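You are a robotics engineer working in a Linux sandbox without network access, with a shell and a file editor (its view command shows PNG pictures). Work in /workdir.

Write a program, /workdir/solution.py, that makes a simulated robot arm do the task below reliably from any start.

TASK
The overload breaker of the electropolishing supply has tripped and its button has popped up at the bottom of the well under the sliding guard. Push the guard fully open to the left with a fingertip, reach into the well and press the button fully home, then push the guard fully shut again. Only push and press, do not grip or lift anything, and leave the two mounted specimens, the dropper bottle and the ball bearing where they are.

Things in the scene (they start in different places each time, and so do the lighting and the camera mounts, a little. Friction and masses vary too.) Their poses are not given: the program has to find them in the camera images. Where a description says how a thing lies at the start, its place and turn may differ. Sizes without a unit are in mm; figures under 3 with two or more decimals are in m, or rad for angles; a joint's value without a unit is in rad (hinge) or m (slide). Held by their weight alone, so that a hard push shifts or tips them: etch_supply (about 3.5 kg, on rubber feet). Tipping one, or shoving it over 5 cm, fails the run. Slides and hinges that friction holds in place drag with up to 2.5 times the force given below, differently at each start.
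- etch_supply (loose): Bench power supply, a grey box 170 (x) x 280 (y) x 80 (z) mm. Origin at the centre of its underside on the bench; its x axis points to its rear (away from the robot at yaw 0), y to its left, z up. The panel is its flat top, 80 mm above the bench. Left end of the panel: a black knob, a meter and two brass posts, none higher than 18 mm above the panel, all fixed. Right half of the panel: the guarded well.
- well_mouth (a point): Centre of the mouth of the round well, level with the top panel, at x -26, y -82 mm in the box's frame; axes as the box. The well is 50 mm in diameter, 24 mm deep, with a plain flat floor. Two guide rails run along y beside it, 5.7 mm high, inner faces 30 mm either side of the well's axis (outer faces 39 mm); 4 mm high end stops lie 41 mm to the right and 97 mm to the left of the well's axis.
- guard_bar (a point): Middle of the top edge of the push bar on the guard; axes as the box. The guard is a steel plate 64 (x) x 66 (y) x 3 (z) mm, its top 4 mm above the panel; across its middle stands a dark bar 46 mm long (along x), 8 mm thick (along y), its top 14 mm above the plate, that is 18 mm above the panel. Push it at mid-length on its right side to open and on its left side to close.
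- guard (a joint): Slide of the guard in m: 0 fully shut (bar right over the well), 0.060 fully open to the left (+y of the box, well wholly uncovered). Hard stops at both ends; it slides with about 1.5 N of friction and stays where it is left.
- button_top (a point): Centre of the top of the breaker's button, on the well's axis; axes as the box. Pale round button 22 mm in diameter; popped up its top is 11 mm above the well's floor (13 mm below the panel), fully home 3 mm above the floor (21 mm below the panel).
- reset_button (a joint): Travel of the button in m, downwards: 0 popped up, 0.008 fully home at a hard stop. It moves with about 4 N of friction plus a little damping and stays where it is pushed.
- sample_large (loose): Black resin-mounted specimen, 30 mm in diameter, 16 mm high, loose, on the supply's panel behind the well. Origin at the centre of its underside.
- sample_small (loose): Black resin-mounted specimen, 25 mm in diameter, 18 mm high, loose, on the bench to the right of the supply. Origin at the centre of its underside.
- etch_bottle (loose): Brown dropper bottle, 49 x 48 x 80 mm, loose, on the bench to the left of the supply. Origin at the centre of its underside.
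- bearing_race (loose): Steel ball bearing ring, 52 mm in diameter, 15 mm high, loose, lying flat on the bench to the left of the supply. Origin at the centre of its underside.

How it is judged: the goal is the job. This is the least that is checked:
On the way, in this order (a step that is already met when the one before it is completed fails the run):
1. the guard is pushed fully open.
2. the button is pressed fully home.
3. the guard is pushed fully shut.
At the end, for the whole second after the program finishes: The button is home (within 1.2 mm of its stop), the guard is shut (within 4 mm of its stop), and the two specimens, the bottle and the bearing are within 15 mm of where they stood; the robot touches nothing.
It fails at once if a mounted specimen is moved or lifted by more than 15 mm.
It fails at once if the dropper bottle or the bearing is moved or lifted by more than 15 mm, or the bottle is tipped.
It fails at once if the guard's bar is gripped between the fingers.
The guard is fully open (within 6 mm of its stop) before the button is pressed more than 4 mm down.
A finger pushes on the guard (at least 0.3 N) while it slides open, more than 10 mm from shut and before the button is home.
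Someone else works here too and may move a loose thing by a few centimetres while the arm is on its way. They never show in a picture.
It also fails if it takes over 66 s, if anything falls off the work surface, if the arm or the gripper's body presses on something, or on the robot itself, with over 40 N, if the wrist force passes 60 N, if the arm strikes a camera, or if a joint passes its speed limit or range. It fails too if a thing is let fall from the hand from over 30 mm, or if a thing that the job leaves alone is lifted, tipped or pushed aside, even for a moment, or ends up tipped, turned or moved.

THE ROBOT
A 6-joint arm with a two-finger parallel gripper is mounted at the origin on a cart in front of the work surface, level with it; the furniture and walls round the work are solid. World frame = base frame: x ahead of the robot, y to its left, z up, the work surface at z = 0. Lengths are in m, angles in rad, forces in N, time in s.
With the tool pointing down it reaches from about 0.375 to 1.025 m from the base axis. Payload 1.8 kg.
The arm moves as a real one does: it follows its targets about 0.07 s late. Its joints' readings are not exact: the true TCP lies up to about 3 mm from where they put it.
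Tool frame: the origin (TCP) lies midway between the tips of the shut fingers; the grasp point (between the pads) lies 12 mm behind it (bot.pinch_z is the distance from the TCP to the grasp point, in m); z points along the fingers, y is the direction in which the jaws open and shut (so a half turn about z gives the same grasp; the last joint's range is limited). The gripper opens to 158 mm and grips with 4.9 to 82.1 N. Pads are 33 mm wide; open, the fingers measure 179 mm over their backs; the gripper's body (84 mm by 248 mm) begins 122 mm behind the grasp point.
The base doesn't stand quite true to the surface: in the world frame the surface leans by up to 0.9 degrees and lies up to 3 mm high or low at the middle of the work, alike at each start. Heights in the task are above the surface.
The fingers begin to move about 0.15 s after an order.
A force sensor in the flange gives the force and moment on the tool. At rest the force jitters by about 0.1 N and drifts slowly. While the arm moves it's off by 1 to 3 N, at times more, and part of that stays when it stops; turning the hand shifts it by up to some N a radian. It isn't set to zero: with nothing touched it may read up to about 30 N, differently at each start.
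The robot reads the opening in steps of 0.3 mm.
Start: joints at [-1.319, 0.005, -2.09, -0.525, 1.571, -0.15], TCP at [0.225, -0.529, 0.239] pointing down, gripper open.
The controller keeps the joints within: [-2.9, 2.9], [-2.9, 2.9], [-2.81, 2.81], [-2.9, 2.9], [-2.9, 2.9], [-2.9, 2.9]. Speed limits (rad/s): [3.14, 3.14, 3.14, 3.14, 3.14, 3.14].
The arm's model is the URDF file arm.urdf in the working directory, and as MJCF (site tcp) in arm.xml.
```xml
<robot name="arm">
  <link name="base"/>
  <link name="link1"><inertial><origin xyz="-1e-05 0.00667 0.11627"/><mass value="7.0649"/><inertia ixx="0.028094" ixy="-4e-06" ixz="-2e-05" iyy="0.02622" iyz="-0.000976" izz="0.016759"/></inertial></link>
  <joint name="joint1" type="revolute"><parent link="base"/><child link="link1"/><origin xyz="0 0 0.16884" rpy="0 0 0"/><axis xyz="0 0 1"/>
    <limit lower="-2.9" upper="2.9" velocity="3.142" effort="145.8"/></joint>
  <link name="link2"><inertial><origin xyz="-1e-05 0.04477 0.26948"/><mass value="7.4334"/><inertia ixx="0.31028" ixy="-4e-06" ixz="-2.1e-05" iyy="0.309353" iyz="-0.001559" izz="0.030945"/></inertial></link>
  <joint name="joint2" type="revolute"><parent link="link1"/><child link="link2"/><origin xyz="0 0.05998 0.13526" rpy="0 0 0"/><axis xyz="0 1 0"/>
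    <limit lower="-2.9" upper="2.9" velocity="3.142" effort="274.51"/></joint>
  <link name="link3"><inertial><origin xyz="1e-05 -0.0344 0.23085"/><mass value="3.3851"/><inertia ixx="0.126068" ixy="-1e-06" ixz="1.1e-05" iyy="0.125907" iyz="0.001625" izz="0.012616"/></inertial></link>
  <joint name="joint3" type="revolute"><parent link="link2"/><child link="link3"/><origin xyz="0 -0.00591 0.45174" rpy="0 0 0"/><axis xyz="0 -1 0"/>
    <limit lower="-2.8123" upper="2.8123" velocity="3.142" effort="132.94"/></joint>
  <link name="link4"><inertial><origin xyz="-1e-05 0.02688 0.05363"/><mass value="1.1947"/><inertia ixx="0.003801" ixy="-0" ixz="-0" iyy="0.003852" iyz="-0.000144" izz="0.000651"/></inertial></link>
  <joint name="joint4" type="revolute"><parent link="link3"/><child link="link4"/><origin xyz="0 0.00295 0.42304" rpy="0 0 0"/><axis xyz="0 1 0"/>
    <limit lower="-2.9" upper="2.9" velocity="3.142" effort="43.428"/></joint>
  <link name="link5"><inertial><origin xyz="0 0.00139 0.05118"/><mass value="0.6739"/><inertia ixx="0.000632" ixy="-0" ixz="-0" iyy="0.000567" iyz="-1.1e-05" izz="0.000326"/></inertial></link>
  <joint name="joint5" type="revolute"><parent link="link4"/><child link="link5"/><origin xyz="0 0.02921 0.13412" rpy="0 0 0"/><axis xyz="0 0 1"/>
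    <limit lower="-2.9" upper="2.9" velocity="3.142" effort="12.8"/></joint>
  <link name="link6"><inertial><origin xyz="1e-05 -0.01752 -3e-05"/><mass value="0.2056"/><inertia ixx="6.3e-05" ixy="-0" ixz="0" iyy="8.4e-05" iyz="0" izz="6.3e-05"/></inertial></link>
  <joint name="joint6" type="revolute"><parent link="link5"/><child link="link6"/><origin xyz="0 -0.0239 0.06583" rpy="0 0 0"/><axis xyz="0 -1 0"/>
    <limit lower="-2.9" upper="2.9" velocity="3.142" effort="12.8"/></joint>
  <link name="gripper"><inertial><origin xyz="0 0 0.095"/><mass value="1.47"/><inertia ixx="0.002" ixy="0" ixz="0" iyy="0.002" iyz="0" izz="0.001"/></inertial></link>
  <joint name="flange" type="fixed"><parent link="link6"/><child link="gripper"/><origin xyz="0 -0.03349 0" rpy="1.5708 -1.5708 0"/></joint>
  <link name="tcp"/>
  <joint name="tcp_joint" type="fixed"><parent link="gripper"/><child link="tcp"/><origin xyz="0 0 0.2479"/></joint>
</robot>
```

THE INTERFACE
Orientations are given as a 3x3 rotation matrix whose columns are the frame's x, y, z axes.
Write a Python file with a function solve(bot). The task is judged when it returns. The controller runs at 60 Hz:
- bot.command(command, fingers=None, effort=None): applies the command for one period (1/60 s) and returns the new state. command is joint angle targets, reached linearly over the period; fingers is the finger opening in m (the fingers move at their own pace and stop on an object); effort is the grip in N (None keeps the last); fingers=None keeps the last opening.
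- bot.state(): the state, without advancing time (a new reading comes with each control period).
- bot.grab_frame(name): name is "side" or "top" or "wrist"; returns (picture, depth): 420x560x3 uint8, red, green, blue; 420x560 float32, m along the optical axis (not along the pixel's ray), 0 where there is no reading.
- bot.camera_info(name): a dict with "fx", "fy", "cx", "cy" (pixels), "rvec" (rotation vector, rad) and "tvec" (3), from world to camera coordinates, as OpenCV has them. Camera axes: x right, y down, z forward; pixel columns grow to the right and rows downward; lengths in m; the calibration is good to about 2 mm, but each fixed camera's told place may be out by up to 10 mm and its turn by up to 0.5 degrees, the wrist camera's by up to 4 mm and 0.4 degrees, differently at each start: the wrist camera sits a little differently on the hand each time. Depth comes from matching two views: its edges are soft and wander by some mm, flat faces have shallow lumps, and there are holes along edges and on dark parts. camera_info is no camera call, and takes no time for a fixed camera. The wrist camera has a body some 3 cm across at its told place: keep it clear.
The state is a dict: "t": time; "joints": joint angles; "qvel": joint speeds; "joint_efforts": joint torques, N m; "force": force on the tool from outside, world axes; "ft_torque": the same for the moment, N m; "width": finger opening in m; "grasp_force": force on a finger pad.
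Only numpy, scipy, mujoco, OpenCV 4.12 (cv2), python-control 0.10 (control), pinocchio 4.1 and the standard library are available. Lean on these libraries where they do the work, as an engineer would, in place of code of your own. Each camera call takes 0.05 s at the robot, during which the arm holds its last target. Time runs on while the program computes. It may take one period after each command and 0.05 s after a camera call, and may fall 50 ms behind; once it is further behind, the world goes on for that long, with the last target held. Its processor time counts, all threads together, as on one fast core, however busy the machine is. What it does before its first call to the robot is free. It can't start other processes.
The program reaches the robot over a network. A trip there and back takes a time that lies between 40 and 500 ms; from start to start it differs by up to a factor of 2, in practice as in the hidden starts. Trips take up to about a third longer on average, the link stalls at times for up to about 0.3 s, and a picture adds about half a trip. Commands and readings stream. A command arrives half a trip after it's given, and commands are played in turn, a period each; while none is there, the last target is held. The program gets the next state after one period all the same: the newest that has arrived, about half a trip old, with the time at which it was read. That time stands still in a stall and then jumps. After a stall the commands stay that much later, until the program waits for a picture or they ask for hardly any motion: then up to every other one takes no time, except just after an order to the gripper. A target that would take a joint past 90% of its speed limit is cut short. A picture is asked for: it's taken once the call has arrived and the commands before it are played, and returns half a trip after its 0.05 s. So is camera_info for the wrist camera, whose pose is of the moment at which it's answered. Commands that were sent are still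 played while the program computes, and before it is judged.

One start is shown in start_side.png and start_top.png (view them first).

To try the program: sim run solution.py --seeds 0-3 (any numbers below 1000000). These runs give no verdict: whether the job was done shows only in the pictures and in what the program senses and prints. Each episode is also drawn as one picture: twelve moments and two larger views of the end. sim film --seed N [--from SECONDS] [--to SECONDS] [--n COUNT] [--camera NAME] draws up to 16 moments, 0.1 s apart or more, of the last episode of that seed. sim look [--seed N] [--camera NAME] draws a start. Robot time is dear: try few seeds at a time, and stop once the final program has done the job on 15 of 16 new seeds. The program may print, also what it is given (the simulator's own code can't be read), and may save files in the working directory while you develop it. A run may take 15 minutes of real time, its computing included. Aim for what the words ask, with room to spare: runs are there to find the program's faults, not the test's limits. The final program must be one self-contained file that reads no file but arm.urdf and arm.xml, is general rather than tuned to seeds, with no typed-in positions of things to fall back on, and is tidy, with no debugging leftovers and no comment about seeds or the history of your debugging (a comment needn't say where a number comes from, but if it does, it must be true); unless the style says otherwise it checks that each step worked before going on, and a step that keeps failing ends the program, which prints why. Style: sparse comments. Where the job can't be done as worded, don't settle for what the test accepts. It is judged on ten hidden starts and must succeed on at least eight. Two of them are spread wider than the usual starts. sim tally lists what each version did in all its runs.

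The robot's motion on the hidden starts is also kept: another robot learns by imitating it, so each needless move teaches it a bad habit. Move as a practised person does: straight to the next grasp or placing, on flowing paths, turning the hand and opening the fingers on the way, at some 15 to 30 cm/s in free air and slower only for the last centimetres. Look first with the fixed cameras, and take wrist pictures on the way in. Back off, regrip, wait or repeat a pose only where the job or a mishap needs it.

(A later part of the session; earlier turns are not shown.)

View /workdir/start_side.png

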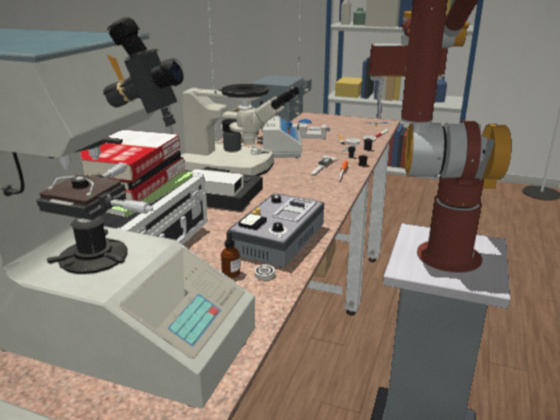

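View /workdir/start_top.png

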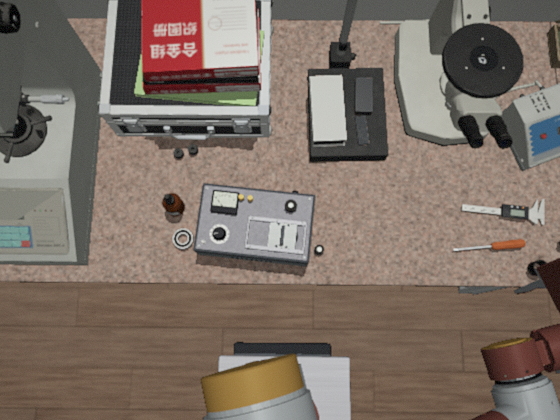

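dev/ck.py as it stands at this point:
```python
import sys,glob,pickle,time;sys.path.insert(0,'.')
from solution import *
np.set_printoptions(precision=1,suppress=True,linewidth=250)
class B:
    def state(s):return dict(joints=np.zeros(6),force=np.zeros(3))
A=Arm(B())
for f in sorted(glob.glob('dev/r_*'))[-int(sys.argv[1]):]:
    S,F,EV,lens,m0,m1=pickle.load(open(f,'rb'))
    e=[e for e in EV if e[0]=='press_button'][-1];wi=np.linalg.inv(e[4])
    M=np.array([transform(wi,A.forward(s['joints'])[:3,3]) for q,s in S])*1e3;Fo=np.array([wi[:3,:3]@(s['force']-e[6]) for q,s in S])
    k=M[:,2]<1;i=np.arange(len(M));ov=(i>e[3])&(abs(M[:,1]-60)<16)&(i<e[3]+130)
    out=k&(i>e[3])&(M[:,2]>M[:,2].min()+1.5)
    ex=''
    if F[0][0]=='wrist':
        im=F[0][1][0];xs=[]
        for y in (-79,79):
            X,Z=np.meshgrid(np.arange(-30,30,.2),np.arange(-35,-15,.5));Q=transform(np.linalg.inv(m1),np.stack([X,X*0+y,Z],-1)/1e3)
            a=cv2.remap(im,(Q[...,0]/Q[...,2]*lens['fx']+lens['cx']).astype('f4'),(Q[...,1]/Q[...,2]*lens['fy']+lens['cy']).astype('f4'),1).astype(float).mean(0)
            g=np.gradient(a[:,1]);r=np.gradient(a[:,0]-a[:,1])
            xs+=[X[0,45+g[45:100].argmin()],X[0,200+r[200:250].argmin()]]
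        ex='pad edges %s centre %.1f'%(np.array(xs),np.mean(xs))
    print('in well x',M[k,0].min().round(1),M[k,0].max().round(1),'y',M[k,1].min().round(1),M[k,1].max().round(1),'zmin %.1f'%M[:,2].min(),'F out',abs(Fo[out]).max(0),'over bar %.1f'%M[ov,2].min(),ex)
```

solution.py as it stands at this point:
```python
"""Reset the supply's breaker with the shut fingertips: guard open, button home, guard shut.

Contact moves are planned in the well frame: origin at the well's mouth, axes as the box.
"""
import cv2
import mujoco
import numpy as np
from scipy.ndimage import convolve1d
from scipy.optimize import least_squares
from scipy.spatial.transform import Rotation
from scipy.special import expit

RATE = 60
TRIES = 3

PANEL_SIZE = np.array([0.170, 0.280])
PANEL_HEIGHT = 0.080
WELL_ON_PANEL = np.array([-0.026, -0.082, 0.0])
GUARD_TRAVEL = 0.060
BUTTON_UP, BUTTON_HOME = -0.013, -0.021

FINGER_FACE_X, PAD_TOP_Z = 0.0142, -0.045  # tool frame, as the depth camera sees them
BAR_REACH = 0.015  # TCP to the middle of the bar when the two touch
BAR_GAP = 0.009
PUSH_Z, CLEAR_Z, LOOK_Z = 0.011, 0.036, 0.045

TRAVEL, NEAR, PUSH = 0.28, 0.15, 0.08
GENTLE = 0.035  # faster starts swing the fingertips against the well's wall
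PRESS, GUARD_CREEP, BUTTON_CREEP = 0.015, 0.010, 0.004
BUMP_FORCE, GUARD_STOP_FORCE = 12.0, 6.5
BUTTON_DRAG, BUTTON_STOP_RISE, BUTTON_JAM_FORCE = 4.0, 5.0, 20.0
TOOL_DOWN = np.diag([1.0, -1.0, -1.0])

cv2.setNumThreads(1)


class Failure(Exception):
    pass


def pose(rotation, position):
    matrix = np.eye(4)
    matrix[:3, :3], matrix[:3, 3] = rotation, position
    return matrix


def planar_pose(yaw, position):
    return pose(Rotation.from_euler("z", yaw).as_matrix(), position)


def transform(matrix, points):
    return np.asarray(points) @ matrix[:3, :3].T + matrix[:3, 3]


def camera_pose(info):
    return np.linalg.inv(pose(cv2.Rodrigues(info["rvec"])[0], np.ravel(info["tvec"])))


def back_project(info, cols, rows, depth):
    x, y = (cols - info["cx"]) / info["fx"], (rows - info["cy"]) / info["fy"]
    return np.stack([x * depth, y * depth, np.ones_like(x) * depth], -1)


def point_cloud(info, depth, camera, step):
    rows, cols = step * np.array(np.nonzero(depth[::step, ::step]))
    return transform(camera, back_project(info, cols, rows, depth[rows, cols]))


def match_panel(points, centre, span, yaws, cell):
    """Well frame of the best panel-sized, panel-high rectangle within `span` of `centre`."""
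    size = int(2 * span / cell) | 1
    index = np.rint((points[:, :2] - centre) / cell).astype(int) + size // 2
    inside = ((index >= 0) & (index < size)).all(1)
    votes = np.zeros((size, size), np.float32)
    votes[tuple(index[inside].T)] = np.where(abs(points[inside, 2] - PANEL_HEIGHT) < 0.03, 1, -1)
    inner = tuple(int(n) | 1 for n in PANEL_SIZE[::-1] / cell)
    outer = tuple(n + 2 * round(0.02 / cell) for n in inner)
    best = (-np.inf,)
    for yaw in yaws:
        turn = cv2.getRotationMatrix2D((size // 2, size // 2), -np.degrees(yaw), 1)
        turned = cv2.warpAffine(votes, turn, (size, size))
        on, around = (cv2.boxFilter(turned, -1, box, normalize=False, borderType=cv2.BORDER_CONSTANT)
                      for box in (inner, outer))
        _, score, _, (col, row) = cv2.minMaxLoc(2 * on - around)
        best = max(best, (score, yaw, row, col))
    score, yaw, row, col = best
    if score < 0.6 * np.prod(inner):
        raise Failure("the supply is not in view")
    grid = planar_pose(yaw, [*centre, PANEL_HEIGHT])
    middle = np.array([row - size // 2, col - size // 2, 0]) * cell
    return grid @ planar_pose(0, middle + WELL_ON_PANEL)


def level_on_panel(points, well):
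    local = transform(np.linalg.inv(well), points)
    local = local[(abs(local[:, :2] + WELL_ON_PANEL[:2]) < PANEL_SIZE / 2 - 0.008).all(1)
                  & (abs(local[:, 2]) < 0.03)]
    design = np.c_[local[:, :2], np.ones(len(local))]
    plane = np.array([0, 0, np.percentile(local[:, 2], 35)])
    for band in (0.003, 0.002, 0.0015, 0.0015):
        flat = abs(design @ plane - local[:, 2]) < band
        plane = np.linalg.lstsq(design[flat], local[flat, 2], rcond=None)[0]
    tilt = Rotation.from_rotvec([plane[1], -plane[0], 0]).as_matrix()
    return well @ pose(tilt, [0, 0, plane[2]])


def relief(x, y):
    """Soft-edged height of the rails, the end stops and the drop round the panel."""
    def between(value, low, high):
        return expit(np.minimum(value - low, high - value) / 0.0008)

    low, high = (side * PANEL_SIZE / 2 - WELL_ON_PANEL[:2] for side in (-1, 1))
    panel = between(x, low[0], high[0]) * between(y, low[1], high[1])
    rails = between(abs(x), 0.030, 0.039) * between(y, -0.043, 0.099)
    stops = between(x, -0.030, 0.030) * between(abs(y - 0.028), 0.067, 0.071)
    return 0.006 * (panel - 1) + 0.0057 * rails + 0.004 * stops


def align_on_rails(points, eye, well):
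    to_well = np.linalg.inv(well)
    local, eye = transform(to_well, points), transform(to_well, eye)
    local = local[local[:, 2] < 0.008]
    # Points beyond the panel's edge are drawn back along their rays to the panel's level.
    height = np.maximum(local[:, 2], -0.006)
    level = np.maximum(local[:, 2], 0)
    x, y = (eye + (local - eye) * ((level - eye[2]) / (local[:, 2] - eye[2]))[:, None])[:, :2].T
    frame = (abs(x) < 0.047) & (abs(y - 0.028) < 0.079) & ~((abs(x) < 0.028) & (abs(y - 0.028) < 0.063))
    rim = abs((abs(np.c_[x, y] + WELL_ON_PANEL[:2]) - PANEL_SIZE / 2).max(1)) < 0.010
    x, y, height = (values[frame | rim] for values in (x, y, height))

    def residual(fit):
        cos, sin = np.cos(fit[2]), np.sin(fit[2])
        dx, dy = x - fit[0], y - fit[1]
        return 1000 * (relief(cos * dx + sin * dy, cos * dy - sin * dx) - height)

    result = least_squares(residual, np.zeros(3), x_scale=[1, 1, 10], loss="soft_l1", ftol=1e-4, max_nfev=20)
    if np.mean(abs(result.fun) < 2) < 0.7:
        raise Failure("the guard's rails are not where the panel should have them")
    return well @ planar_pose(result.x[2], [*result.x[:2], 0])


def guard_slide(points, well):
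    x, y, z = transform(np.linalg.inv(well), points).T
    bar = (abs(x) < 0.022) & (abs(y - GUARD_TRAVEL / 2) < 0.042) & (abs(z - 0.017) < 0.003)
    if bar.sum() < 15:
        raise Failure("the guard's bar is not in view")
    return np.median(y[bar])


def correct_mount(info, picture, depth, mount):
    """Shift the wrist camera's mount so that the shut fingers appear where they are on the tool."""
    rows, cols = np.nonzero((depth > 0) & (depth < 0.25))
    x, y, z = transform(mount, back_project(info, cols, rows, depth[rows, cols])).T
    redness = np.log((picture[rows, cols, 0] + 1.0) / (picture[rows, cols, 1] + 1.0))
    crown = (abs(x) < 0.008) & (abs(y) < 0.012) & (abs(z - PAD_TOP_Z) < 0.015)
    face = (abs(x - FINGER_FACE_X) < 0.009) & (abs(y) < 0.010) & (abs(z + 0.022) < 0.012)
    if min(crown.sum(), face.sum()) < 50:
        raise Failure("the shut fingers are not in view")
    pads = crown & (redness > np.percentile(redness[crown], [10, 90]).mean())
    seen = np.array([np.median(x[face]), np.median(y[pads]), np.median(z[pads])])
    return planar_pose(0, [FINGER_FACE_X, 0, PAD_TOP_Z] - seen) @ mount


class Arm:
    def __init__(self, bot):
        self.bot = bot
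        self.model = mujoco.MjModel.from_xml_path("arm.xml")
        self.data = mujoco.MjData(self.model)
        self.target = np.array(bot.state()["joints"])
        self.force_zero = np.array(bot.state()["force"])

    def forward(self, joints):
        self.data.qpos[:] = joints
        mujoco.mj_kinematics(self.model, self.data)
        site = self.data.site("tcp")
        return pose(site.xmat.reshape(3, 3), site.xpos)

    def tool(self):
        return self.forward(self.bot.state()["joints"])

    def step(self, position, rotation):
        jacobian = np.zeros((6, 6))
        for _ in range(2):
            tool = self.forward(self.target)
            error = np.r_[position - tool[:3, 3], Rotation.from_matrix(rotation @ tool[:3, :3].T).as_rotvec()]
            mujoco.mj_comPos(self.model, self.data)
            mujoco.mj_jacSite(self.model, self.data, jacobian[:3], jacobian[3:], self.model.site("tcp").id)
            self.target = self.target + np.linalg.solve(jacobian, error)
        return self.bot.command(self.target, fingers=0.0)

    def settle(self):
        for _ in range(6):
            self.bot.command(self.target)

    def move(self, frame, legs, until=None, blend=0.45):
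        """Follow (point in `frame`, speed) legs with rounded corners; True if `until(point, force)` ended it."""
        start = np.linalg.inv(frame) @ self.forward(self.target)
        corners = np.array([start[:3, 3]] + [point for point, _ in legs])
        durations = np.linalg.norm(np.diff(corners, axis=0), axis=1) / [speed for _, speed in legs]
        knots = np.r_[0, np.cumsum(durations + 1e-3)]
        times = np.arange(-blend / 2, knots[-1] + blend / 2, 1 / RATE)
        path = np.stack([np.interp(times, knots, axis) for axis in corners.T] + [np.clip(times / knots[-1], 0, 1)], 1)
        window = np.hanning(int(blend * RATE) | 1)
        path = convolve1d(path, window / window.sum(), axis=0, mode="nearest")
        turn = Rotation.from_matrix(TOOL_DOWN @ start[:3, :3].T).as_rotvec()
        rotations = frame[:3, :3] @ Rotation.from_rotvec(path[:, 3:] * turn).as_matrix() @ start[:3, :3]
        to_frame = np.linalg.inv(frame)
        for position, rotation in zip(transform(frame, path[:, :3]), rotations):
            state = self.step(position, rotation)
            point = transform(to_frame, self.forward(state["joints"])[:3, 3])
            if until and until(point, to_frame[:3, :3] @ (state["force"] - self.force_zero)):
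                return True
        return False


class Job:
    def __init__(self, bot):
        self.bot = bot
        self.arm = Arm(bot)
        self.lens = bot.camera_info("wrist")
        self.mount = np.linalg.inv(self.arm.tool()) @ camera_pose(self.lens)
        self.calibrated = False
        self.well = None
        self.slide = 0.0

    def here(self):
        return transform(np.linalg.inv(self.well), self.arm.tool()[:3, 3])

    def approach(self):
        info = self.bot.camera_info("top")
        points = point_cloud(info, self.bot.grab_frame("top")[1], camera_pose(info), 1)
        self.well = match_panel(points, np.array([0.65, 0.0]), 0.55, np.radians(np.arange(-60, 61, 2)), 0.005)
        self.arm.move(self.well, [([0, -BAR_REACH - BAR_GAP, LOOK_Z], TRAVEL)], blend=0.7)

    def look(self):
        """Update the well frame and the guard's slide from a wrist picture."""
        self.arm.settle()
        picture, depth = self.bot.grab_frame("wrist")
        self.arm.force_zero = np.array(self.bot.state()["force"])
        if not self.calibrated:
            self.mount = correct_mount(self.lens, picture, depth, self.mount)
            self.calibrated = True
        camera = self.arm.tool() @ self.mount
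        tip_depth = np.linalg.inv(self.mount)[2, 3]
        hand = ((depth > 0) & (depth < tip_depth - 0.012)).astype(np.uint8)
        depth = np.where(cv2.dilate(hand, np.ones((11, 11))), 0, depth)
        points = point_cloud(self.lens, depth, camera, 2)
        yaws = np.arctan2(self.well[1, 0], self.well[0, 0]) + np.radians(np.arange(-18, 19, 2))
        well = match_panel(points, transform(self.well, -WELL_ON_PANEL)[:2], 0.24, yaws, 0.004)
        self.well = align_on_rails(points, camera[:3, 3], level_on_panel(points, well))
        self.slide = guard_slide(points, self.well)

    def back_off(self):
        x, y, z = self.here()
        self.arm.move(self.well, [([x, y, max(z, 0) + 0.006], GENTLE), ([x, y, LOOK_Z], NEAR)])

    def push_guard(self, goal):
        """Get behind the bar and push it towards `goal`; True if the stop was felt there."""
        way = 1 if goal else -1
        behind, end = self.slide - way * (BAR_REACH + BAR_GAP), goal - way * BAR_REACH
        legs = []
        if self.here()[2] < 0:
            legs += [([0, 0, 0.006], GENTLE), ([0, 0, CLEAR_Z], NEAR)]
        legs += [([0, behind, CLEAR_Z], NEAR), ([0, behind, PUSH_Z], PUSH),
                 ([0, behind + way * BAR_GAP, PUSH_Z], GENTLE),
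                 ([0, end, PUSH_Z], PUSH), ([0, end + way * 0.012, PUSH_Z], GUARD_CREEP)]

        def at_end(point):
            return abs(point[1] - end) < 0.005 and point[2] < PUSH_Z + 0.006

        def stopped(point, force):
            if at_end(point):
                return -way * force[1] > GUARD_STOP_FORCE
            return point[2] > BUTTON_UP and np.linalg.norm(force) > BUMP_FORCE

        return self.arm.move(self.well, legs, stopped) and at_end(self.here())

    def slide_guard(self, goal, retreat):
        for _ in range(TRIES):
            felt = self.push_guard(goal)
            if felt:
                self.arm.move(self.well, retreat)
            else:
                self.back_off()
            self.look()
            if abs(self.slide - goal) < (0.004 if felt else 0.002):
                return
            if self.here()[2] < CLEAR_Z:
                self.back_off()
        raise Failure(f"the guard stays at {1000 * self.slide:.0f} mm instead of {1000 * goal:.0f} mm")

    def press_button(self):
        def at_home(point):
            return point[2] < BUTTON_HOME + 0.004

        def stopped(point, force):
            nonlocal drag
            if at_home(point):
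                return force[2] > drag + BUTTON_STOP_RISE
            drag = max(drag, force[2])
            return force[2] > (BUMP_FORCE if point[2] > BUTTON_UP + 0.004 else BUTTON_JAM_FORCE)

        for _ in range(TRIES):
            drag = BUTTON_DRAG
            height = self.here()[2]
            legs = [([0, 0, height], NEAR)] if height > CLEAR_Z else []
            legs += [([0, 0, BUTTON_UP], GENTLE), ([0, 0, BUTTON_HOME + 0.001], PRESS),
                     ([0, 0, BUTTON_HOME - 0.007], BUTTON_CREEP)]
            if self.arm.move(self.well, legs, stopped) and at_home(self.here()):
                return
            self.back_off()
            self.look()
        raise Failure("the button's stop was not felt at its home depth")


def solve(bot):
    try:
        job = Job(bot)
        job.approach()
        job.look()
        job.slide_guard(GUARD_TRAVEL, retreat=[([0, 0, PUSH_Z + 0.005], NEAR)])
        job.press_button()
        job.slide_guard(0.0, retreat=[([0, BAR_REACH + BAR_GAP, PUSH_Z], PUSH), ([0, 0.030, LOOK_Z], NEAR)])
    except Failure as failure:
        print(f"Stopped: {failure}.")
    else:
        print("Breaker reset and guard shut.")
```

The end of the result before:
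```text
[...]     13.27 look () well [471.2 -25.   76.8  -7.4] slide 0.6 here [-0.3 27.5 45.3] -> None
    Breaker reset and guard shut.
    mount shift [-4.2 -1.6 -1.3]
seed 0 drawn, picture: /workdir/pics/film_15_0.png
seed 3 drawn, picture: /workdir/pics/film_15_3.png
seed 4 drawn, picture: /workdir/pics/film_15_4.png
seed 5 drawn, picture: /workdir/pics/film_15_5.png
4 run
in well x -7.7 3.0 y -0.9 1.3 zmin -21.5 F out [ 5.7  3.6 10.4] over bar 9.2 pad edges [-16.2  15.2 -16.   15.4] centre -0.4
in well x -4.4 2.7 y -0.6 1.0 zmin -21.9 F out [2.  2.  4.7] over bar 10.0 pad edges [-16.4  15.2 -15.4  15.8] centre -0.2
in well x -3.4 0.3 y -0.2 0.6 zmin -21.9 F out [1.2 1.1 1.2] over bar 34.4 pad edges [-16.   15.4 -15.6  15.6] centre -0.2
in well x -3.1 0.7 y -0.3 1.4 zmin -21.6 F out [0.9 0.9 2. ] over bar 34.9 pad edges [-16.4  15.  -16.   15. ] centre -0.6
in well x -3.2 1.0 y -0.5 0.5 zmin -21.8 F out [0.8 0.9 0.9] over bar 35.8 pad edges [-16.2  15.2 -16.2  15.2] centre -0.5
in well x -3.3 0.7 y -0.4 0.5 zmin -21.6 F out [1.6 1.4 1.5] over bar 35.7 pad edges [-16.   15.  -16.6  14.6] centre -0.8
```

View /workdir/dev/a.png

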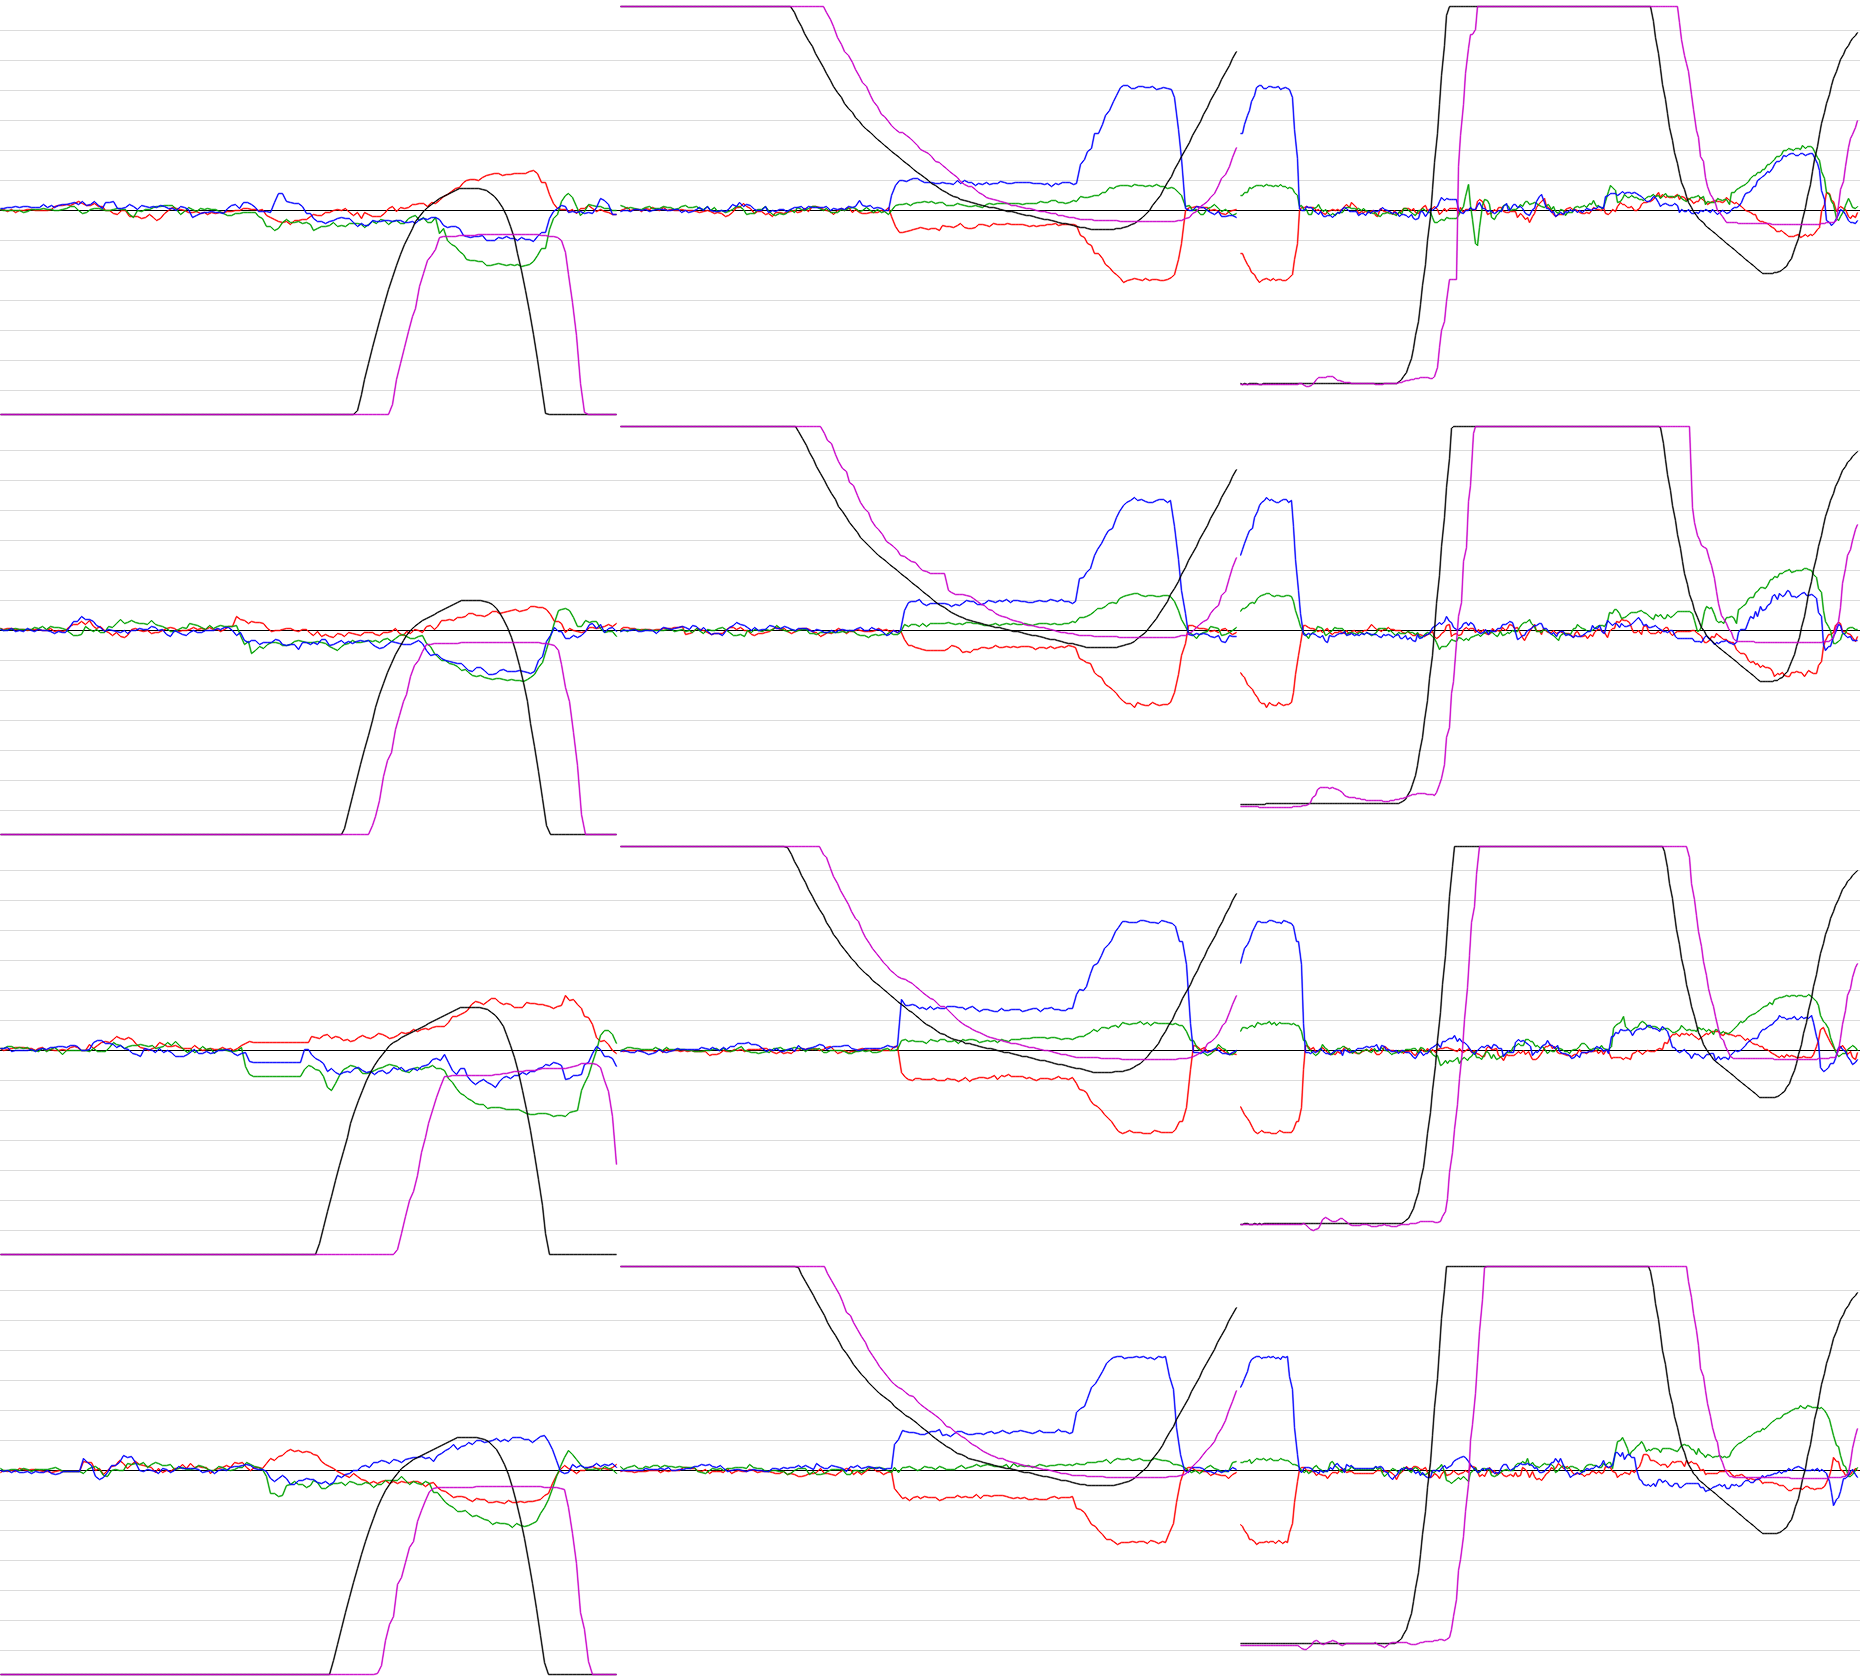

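```bash
cd /workdir; cat > dev/off2.py <<'E'
import sys,glob,pickle,time;sys.path.insert(0,'.')
import solution as so
from solution import *
np.set_printoptions(precision=1,suppress=True,linewidth=250)
class B:
    def state(s):return s.F[2]
    def camera_info(s,n):return s.lens
    def grab_frame(s,n):return s.F[1]
    def command(s,*a,**k):return s.F[2]
def mk(e):
    def relief(x, y):
        def between(value, low, high):
            return expit(np.minimum(value - low, high - value) / 0.0008)
        low, high = (side * (PANEL_SIZE / 2-e) - WELL_ON_PANEL[:2] for side in (-1, 1))
        panel = between(x, low[0], high[0]) * between(y, low[1], high[1])
        rails = between(abs(x), 0.030, 0.039) * between(y, -0.043, 0.099)
        stops = between(x, -0.030, 0.030) * between(abs(y - 0.028), 0.067, 0.071)
        return 0.006 * (panel - 1) + 0.0057 * rails + 0.004 * stops
    return relief
ls=so.least_squares
def ls2(*a,**k):
    r=ls(*a,**k);Q.append((100*np.mean(abs(r.fun)<2),100*r.cost/len(r.fun),r.nfev));return r
so.least_squares=ls2
for e in (0,.001,.0015,.002):
    so.relief=mk(e);D=[];Q=[]
    for f in sorted(glob.glob('dev/r_*'))[-4:]:
        S,F,EV,lens,m0,m1=pickle.load(open(f,'rb'))
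        for fr,ev in zip(F[2:],[v for v in EV if v[0]=='look']):
            b=B();b.F=fr;b.lens=lens;j=Job(b);j.mount=m1;j.calibrated=True;j.well=ev[4];j.look();D.append((np.linalg.inv(ev[4])@j.well)[:3,3]*1e3)
    print(e,np.mean(D,0),np.mean(Q,0),np.min(Q,0))
A=j.arm
v=[e for e in EV if e[0]=='press_button'][-1];wi=np.linalg.inv(v[4])
for q,s in S[v[3]+15:v[3]+75:4]:print(transform(wi,A.forward(s['joints'])[:3,3])*1e3)
cv2.imwrite('dev/a.png',np.hstack([cv2.resize(f[1][0][100:310,100:420,::-1],None,fx=2,fy=2,interpolation=2) for f in F[2:]]))
E
python3 dev/off2.py
```

View /workdir/dev/a.png

```text
0 [-0.   0.1  0. ] [90.9 38.2  7.1] [89.4 34.2  5. ]
0.001 [ 0.3 -0.5  0. ] [92.7 31.5 10.5] [90.9 27.9  9. ]
0.0015 [ 0.5 -0.7  0. ] [93.1 29.8 11.9] [90.9 26.6 10. ]
0.002 [ 0.7 -0.9  0. ] [93.  29.7 12.8] [89.8 25.8 11. ]
[  0.1  -0.2 -21.6]
[  0.1  -0.2 -21.6]
[  0.   -0.1 -21.5]
[ -0.4  -0.4 -20.8]
[ -1.9   0.2 -19.4]
[ -3.3  -0.  -17.5]
[ -2.7   0.3 -14.4]
[ -1.5  -0.1 -10.9]
[-0.8  0.1 -7.8]
[-0.8  0.  -7.2]
[-0.8  0.  -7.2]
[ 0.7 -0.1 -2. ]
[-0.7  0.  -2.7]
[-1.6  0.1 -1.3]
[-0.6  0.1  2.1]
```

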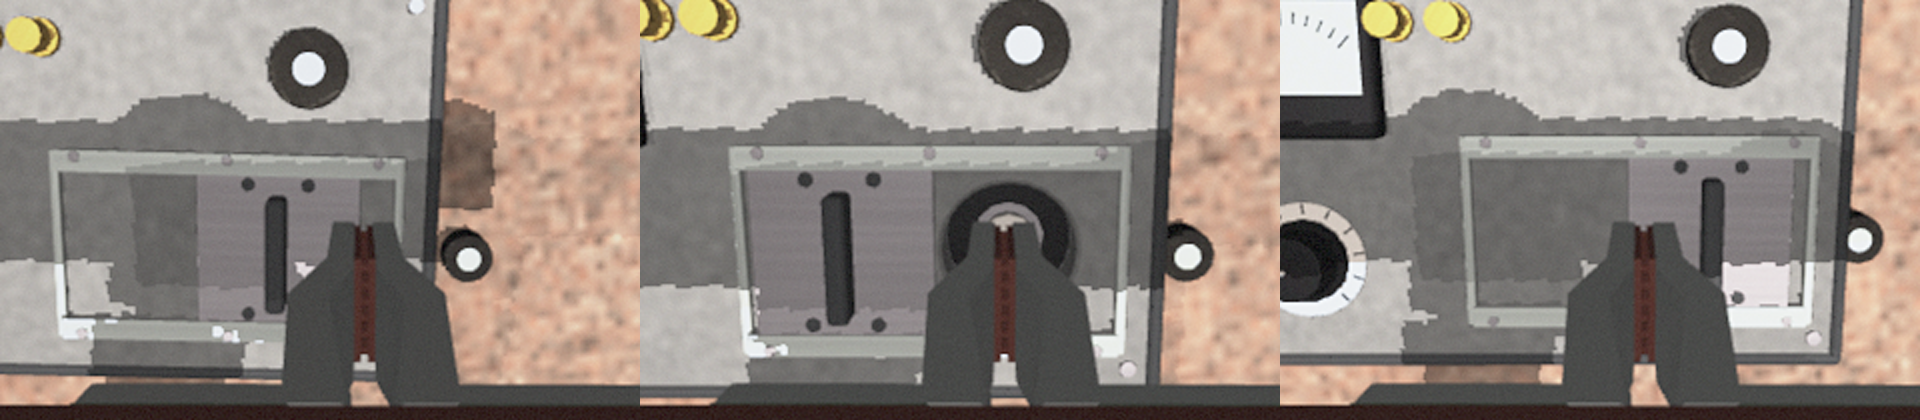

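```bash
cd /workdir; python3 - <<'E'
s=open('solution.py').read()
def rep(a,b):
    global s
    assert s.count(a)==1,a
    s=s.replace(a,b)
rep("0.0142, -0.045  # tool frame, as the depth camera sees them\n","0.0146, -0.045  # tool frame, as the depth camera sees them\nEDGE_LOSS = 0.0018  # the panel's edges appear this far in on the depth picture\n")
rep("side * PANEL_SIZE / 2 -","side * (PANEL_SIZE / 2 - EDGE_LOSS) -")
rep("PUSH_Z, CLEAR_Z, LOOK_Z = 0.011, 0.036, 0.045\n","PUSH_Z, CLEAR_Z, LOOK_Z = 0.011, 0.036, 0.050\nVIEWPOINT = np.array([-0.020, -0.035, LOOK_Z])  # from here the fingers do not hide the bar\n")
rep('''    if bar.sum() < 15:
        raise Failure("the guard's bar is not in view")
    return np.median(y[bar])
''','''    return np.median(y[bar]) if bar.sum() >= 15 else np.nan
''')
rep('''def guard_slide(points, well):
''','''def guard_slide(points, well):
    """Place of the bar along the rails; NaN if it is hidden."""
''')
rep('''        self.arm.move(self.well, [([0, -BAR_REACH - BAR_GAP, LOOK_Z], TRAVEL)], blend=0.7)
''','''        self.survey(TRAVEL, blend=0.7)

    def survey(self, speed=NEAR, blend=BLEND):
        """Look from the viewpoint, and follow the supply if it is not where it was."""
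        for _ in range(TRIES):
            self.arm.move(self.well, [(VIEWPOINT, speed)], blend=blend)
            self.look()
            if np.isfinite(self.slide) and np.linalg.norm(self.here() - VIEWPOINT) < 0.035:
                return
        raise Failure("no steady view of the guard's bar")
''')
rep("until=None, blend=0.45","until=None, blend=BLEND")
rep("TRIES = 3\n","TRIES = 3\nBLEND = 0.45  # seconds over which a change of velocity is spread\n")
rep('''    def back_off(self):
        x, y, z = self.here()
        self.arm.move(self.well, [([x, y, max(z, 0) + 0.006], GENTLE), ([x, y, LOOK_Z], NEAR)])
''','''    def recover(self):
        x, y, z = self.here()
        self.arm.move(self.well, [([x, y, max(z, 0) + 0.006], GENTLE), ([x, y, LOOK_Z], NEAR)])
        self.survey()
''')
rep('''            felt = self.push_guard(goal)
            if felt:
                self.arm.move(self.well, retreat)
            else:
                self.back_off()
            self.look()
            if abs(self.slide - goal) < (0.004 if felt else 0.002):
                return
            if self.here()[2] < CLEAR_Z:
                self.back_off()
''','''            if self.push_guard(goal):
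                self.arm.move(self.well, retreat)
                self.look()
                if abs(self.slide - goal) < 0.0035:
                    return
            self.recover()
''')
rep('''        raise Failure(f"the guard stays at {1000 * self.slide:.0f} mm instead of {1000 * goal:.0f} mm")''','''        raise Failure(f"the guard was not felt and seen at its {1000 * goal:.0f} mm stop; "
                      f"it is at {1000 * self.slide:.0f} mm")''')
rep('''            height = self.here()[2]
            legs = [([0, 0, height], NEAR)] if height > CLEAR_Z else []
''','''            legs = [([0, 0, CLEAR_Z], NEAR)] if self.here()[2] > CLEAR_Z else []
''')
rep('''            self.back_off()
            self.look()
''','''            self.recover()
''')
rep('''        job.approach()
        job.look()
''','''        job.approach()
''')
rep("([0, 0.030, LOOK_Z], NEAR)","([0, 0.032, LOOK_Z], NEAR)")
open('solution.py','w').write(s)
E
cat > dev/pert.py <<'E'
_mp=match_panel
def match_panel(points,centre,span,yaws,cell):
    w=_mp(points,centre,span,yaws,cell)
    if span>.5:
        a=np.random.default_rng(int(abs(w[1,3])*1e6)).uniform(0,2*np.pi);d=[.045*np.cos(a),.045*np.sin(a),0];print('offset',np.array(d)*1e3)
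        w=w@planar_pose(.15*np.sign(np.sin(3*a)),d)
    return w
E
(cat solution.py dev/pert.py; echo EXTRA=0; cat dev/tail.py) > dev/t.py; sim run dev/t.py --seeds 6-9; python3 dev/ck.py 4
```

```text
seed 6: ran (15.96 s, 0.12 s of it while the program computed)
  peaks (forces smoothed over 0.04 s; joint_speed as a share of its limit): {'wrist_N': 20.55, 'joint_speed': 0.21}
  printed:
    offset [21.8 39.4  0. ]
     3.16 look () well [462.  -80.5  76.7  -4.2] slide 8.5 here [ 1.7  5.  53.6] -> None
     4.28 look () well [461.3 -80.6  76.9  -4.2] slide 8.4 here [-17.8 -34.5  50.3] -> None
     4.28 approach () well [461.3 -80.6  76.9  -4.2] slide 8.4 here [-17.8 -34.5  50.3] -> None
     6.39 push_guard (0.06,) well [461.3 -80.6  76.9  -4.2] slide 8.4 here [-0.8 45.8 10.6] -> True
     7.42 look () well [462.3 -80.6  76.9  -4.3] slide 59.0 here [-1.1  0.3 15.9] -> None
     9.64 press_button () well [462.3 -80.6  76.9  -4.3] slide 59.0 here [  0.   -0.8 -21.8] -> None
    13.38 push_guard (0.0,) well [462.3 -80.6  76.9  -4.3] slide 59.0 here [-0.7 14.7 10.5] -> True
    14.57 look () well [461.9 -79.6  76.5  -4.1] slide 0.8 here [-1.1 29.2 48.8] -> None
    Breaker reset and guard shut.
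    mount shift [-0.5 -1.5  3.5]
seed 7: ran (16.09 s, 0.11 s of it while the program computed)
  peaks (forces smoothed over 0.04 s; joint_speed as a share of its limit): {'wrist_N': 21.7, 'joint_speed': 0.25}
  printed:
    offset [-35.6  27.6   0. ]
     3.64 look () well [451.4 114.9  78.1  -9.1] slide 2.7 here [-39.8  -3.5  51.5] -> None
     4.72 look () well [451.  115.2  78.4  -9.2] slide 2.8 here [-19.2 -35.4  49.7] -> None
     4.72 approach () well [451.  115.2  78.4  -9.2] slide 2.8 here [-19.2 -35.4  49.7] -> None
     6.72 push_guard (0.06,) well [451.  115.2  78.4  -9.2] slide 2.8 here [ 0.5 45.6 11.2] -> True
     7.73 look () well [451.3 114.6  78.7  -9.3] slide 59.1 here [-0.  1. 16.] -> None
     9.78 press_button () well [451.3 114.6  78.7  -9.3] slide 59.1 here [  0.    0.1 -21.3] -> None
    13.45 push_guard (0.0,) well [451.3 114.6  78.7  -9.3] slide 59.1 here [-0.2 15.2 11.1] -> True
    14.72 look () well [449.7 114.1  78.3  -9.1] slide 0.7 here [ 1.6 30.3 50.1] -> None
    Breaker reset and guard shut.
    mount shift [-0.4  0.7  0.6]
seed 8: ran (15.47 s, 0.11 s of it while the program computed)
  peaks (forces smoothed over 0.04 s; joint_speed as a share of its limit): {'wrist_N': 24.44, 'joint_speed': 0.2}
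  printed:
    offset [ -3.5 -44.9   0. ]
     3.10 look () well [448.1   5.2  77.6   9.6] slide 11.8 here [-18.3 -81.9  53.2] -> None
     4.23 look () well [447.2   6.   77.3   9.7] slide 11.9 here [-18.3 -36.2  50.7] -> None
     4.23 approach () well [447.2   6.   77.3   9.7] slide 11.9 here [-18.3 -36.2  50.7] -> None
     6.16 push_guard (0.06,) well [447.2   6.   77.3   9.7] slide 11.9 here [-0.5 45.4 10.8] -> True
     7.16 look () well [447.8   5.3  77.7   9.7] slide 59.1 here [-0.6  1.4 15.5] -> None
     9.32 press_button () well [447.8   5.3  77.7   9.7] slide 59.1 here [  0.1  -0.2 -21.6] -> None
    12.88 push_guard (0.0,) well [447.8   5.3  77.7   9.7] slide 59.1 here [-1.  15.1 10.1] -> True
    14.08 look () well [446.7   6.6  77.2   9.7] slide -0.0 here [-0.8 28.1 48.9] -> None
    Breaker reset and guard shut.
    mount shift [0.2 0.7 0.2]
seed 9: ran (15.36 s, 0.17 s of it while the program computed)
  peaks (forces smoothed over 0.04 s; joint_speed as a share of its limit): {'wrist_N': 23.81, 'joint_speed': 0.17}
  printed:
    offset [ 28.2 -35.1   0. ]
     2.95 look () well [495.  -94.2  76.    9.6] slide 3.0 here [ 21.4 -66.6  55.4] -> None
     4.09 look () well [494.7 -94.   76.    9.4] slide 3.5 here [-18.7 -34.6  50.2] -> None
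     4.09 approach () well [494.7 -94.   76.    9.4] slide 3.5 here [-18.7 -34.6  50.2] -> None
     6.17 push_guard (0.06,) well [494.7 -94.   76.    9.4] slide 3.5 here [-0.6 45.6 11. ] -> True
     7.26 look () well [495.  -94.4  76.    9.6] slide 59.0 here [-0.3  0.9 16. ] -> None
     9.39 press_button () well [495.  -94.4  76.    9.6] slide 59.0 here [  0.1  -0.1 -21.3] -> None
    12.82 push_guard (0.0,) well [495.  -94.4  76.    9.6] slide 59.0 here [ 0.4 15.  11.1] -> True
    13.97 look () well [495.6 -93.5  76.2   9.6] slide 1.2 here [-1.2 29.6 49.4] -> None
    Breaker reset and guard shut.
    mount shift [-0.9 -2.1  1.1]
seed 6 drawn, picture: /workdir/pics/film_19_6.png
seed 7 drawn, picture: /workdir/pics/film_19_7.png
seed 8 drawn, picture: /workdir/pics/film_19_8.png
seed 9 drawn, picture: /workdir/pics/film_19_9.png
4 run
in well x -2.9 0.5 y -0.2 1.3 zmin -21.4 F out [1.4 0.7 1.7] over bar 34.2 
in well x -3.3 0.4 y -0.3 0.8 zmin -21.7 F out [0.9 0.9 1.3] over bar 36.1 
in well x -3.1 0.5 y -0.9 1.3 zmin -21.9 F out [1.6 2.2 1.9] over bar 36.4 
in well x -3.1 0.1 y -1.1 0.3 zmin -21.4 F out [1.6 1.4 1.5] over bar 34.5
```

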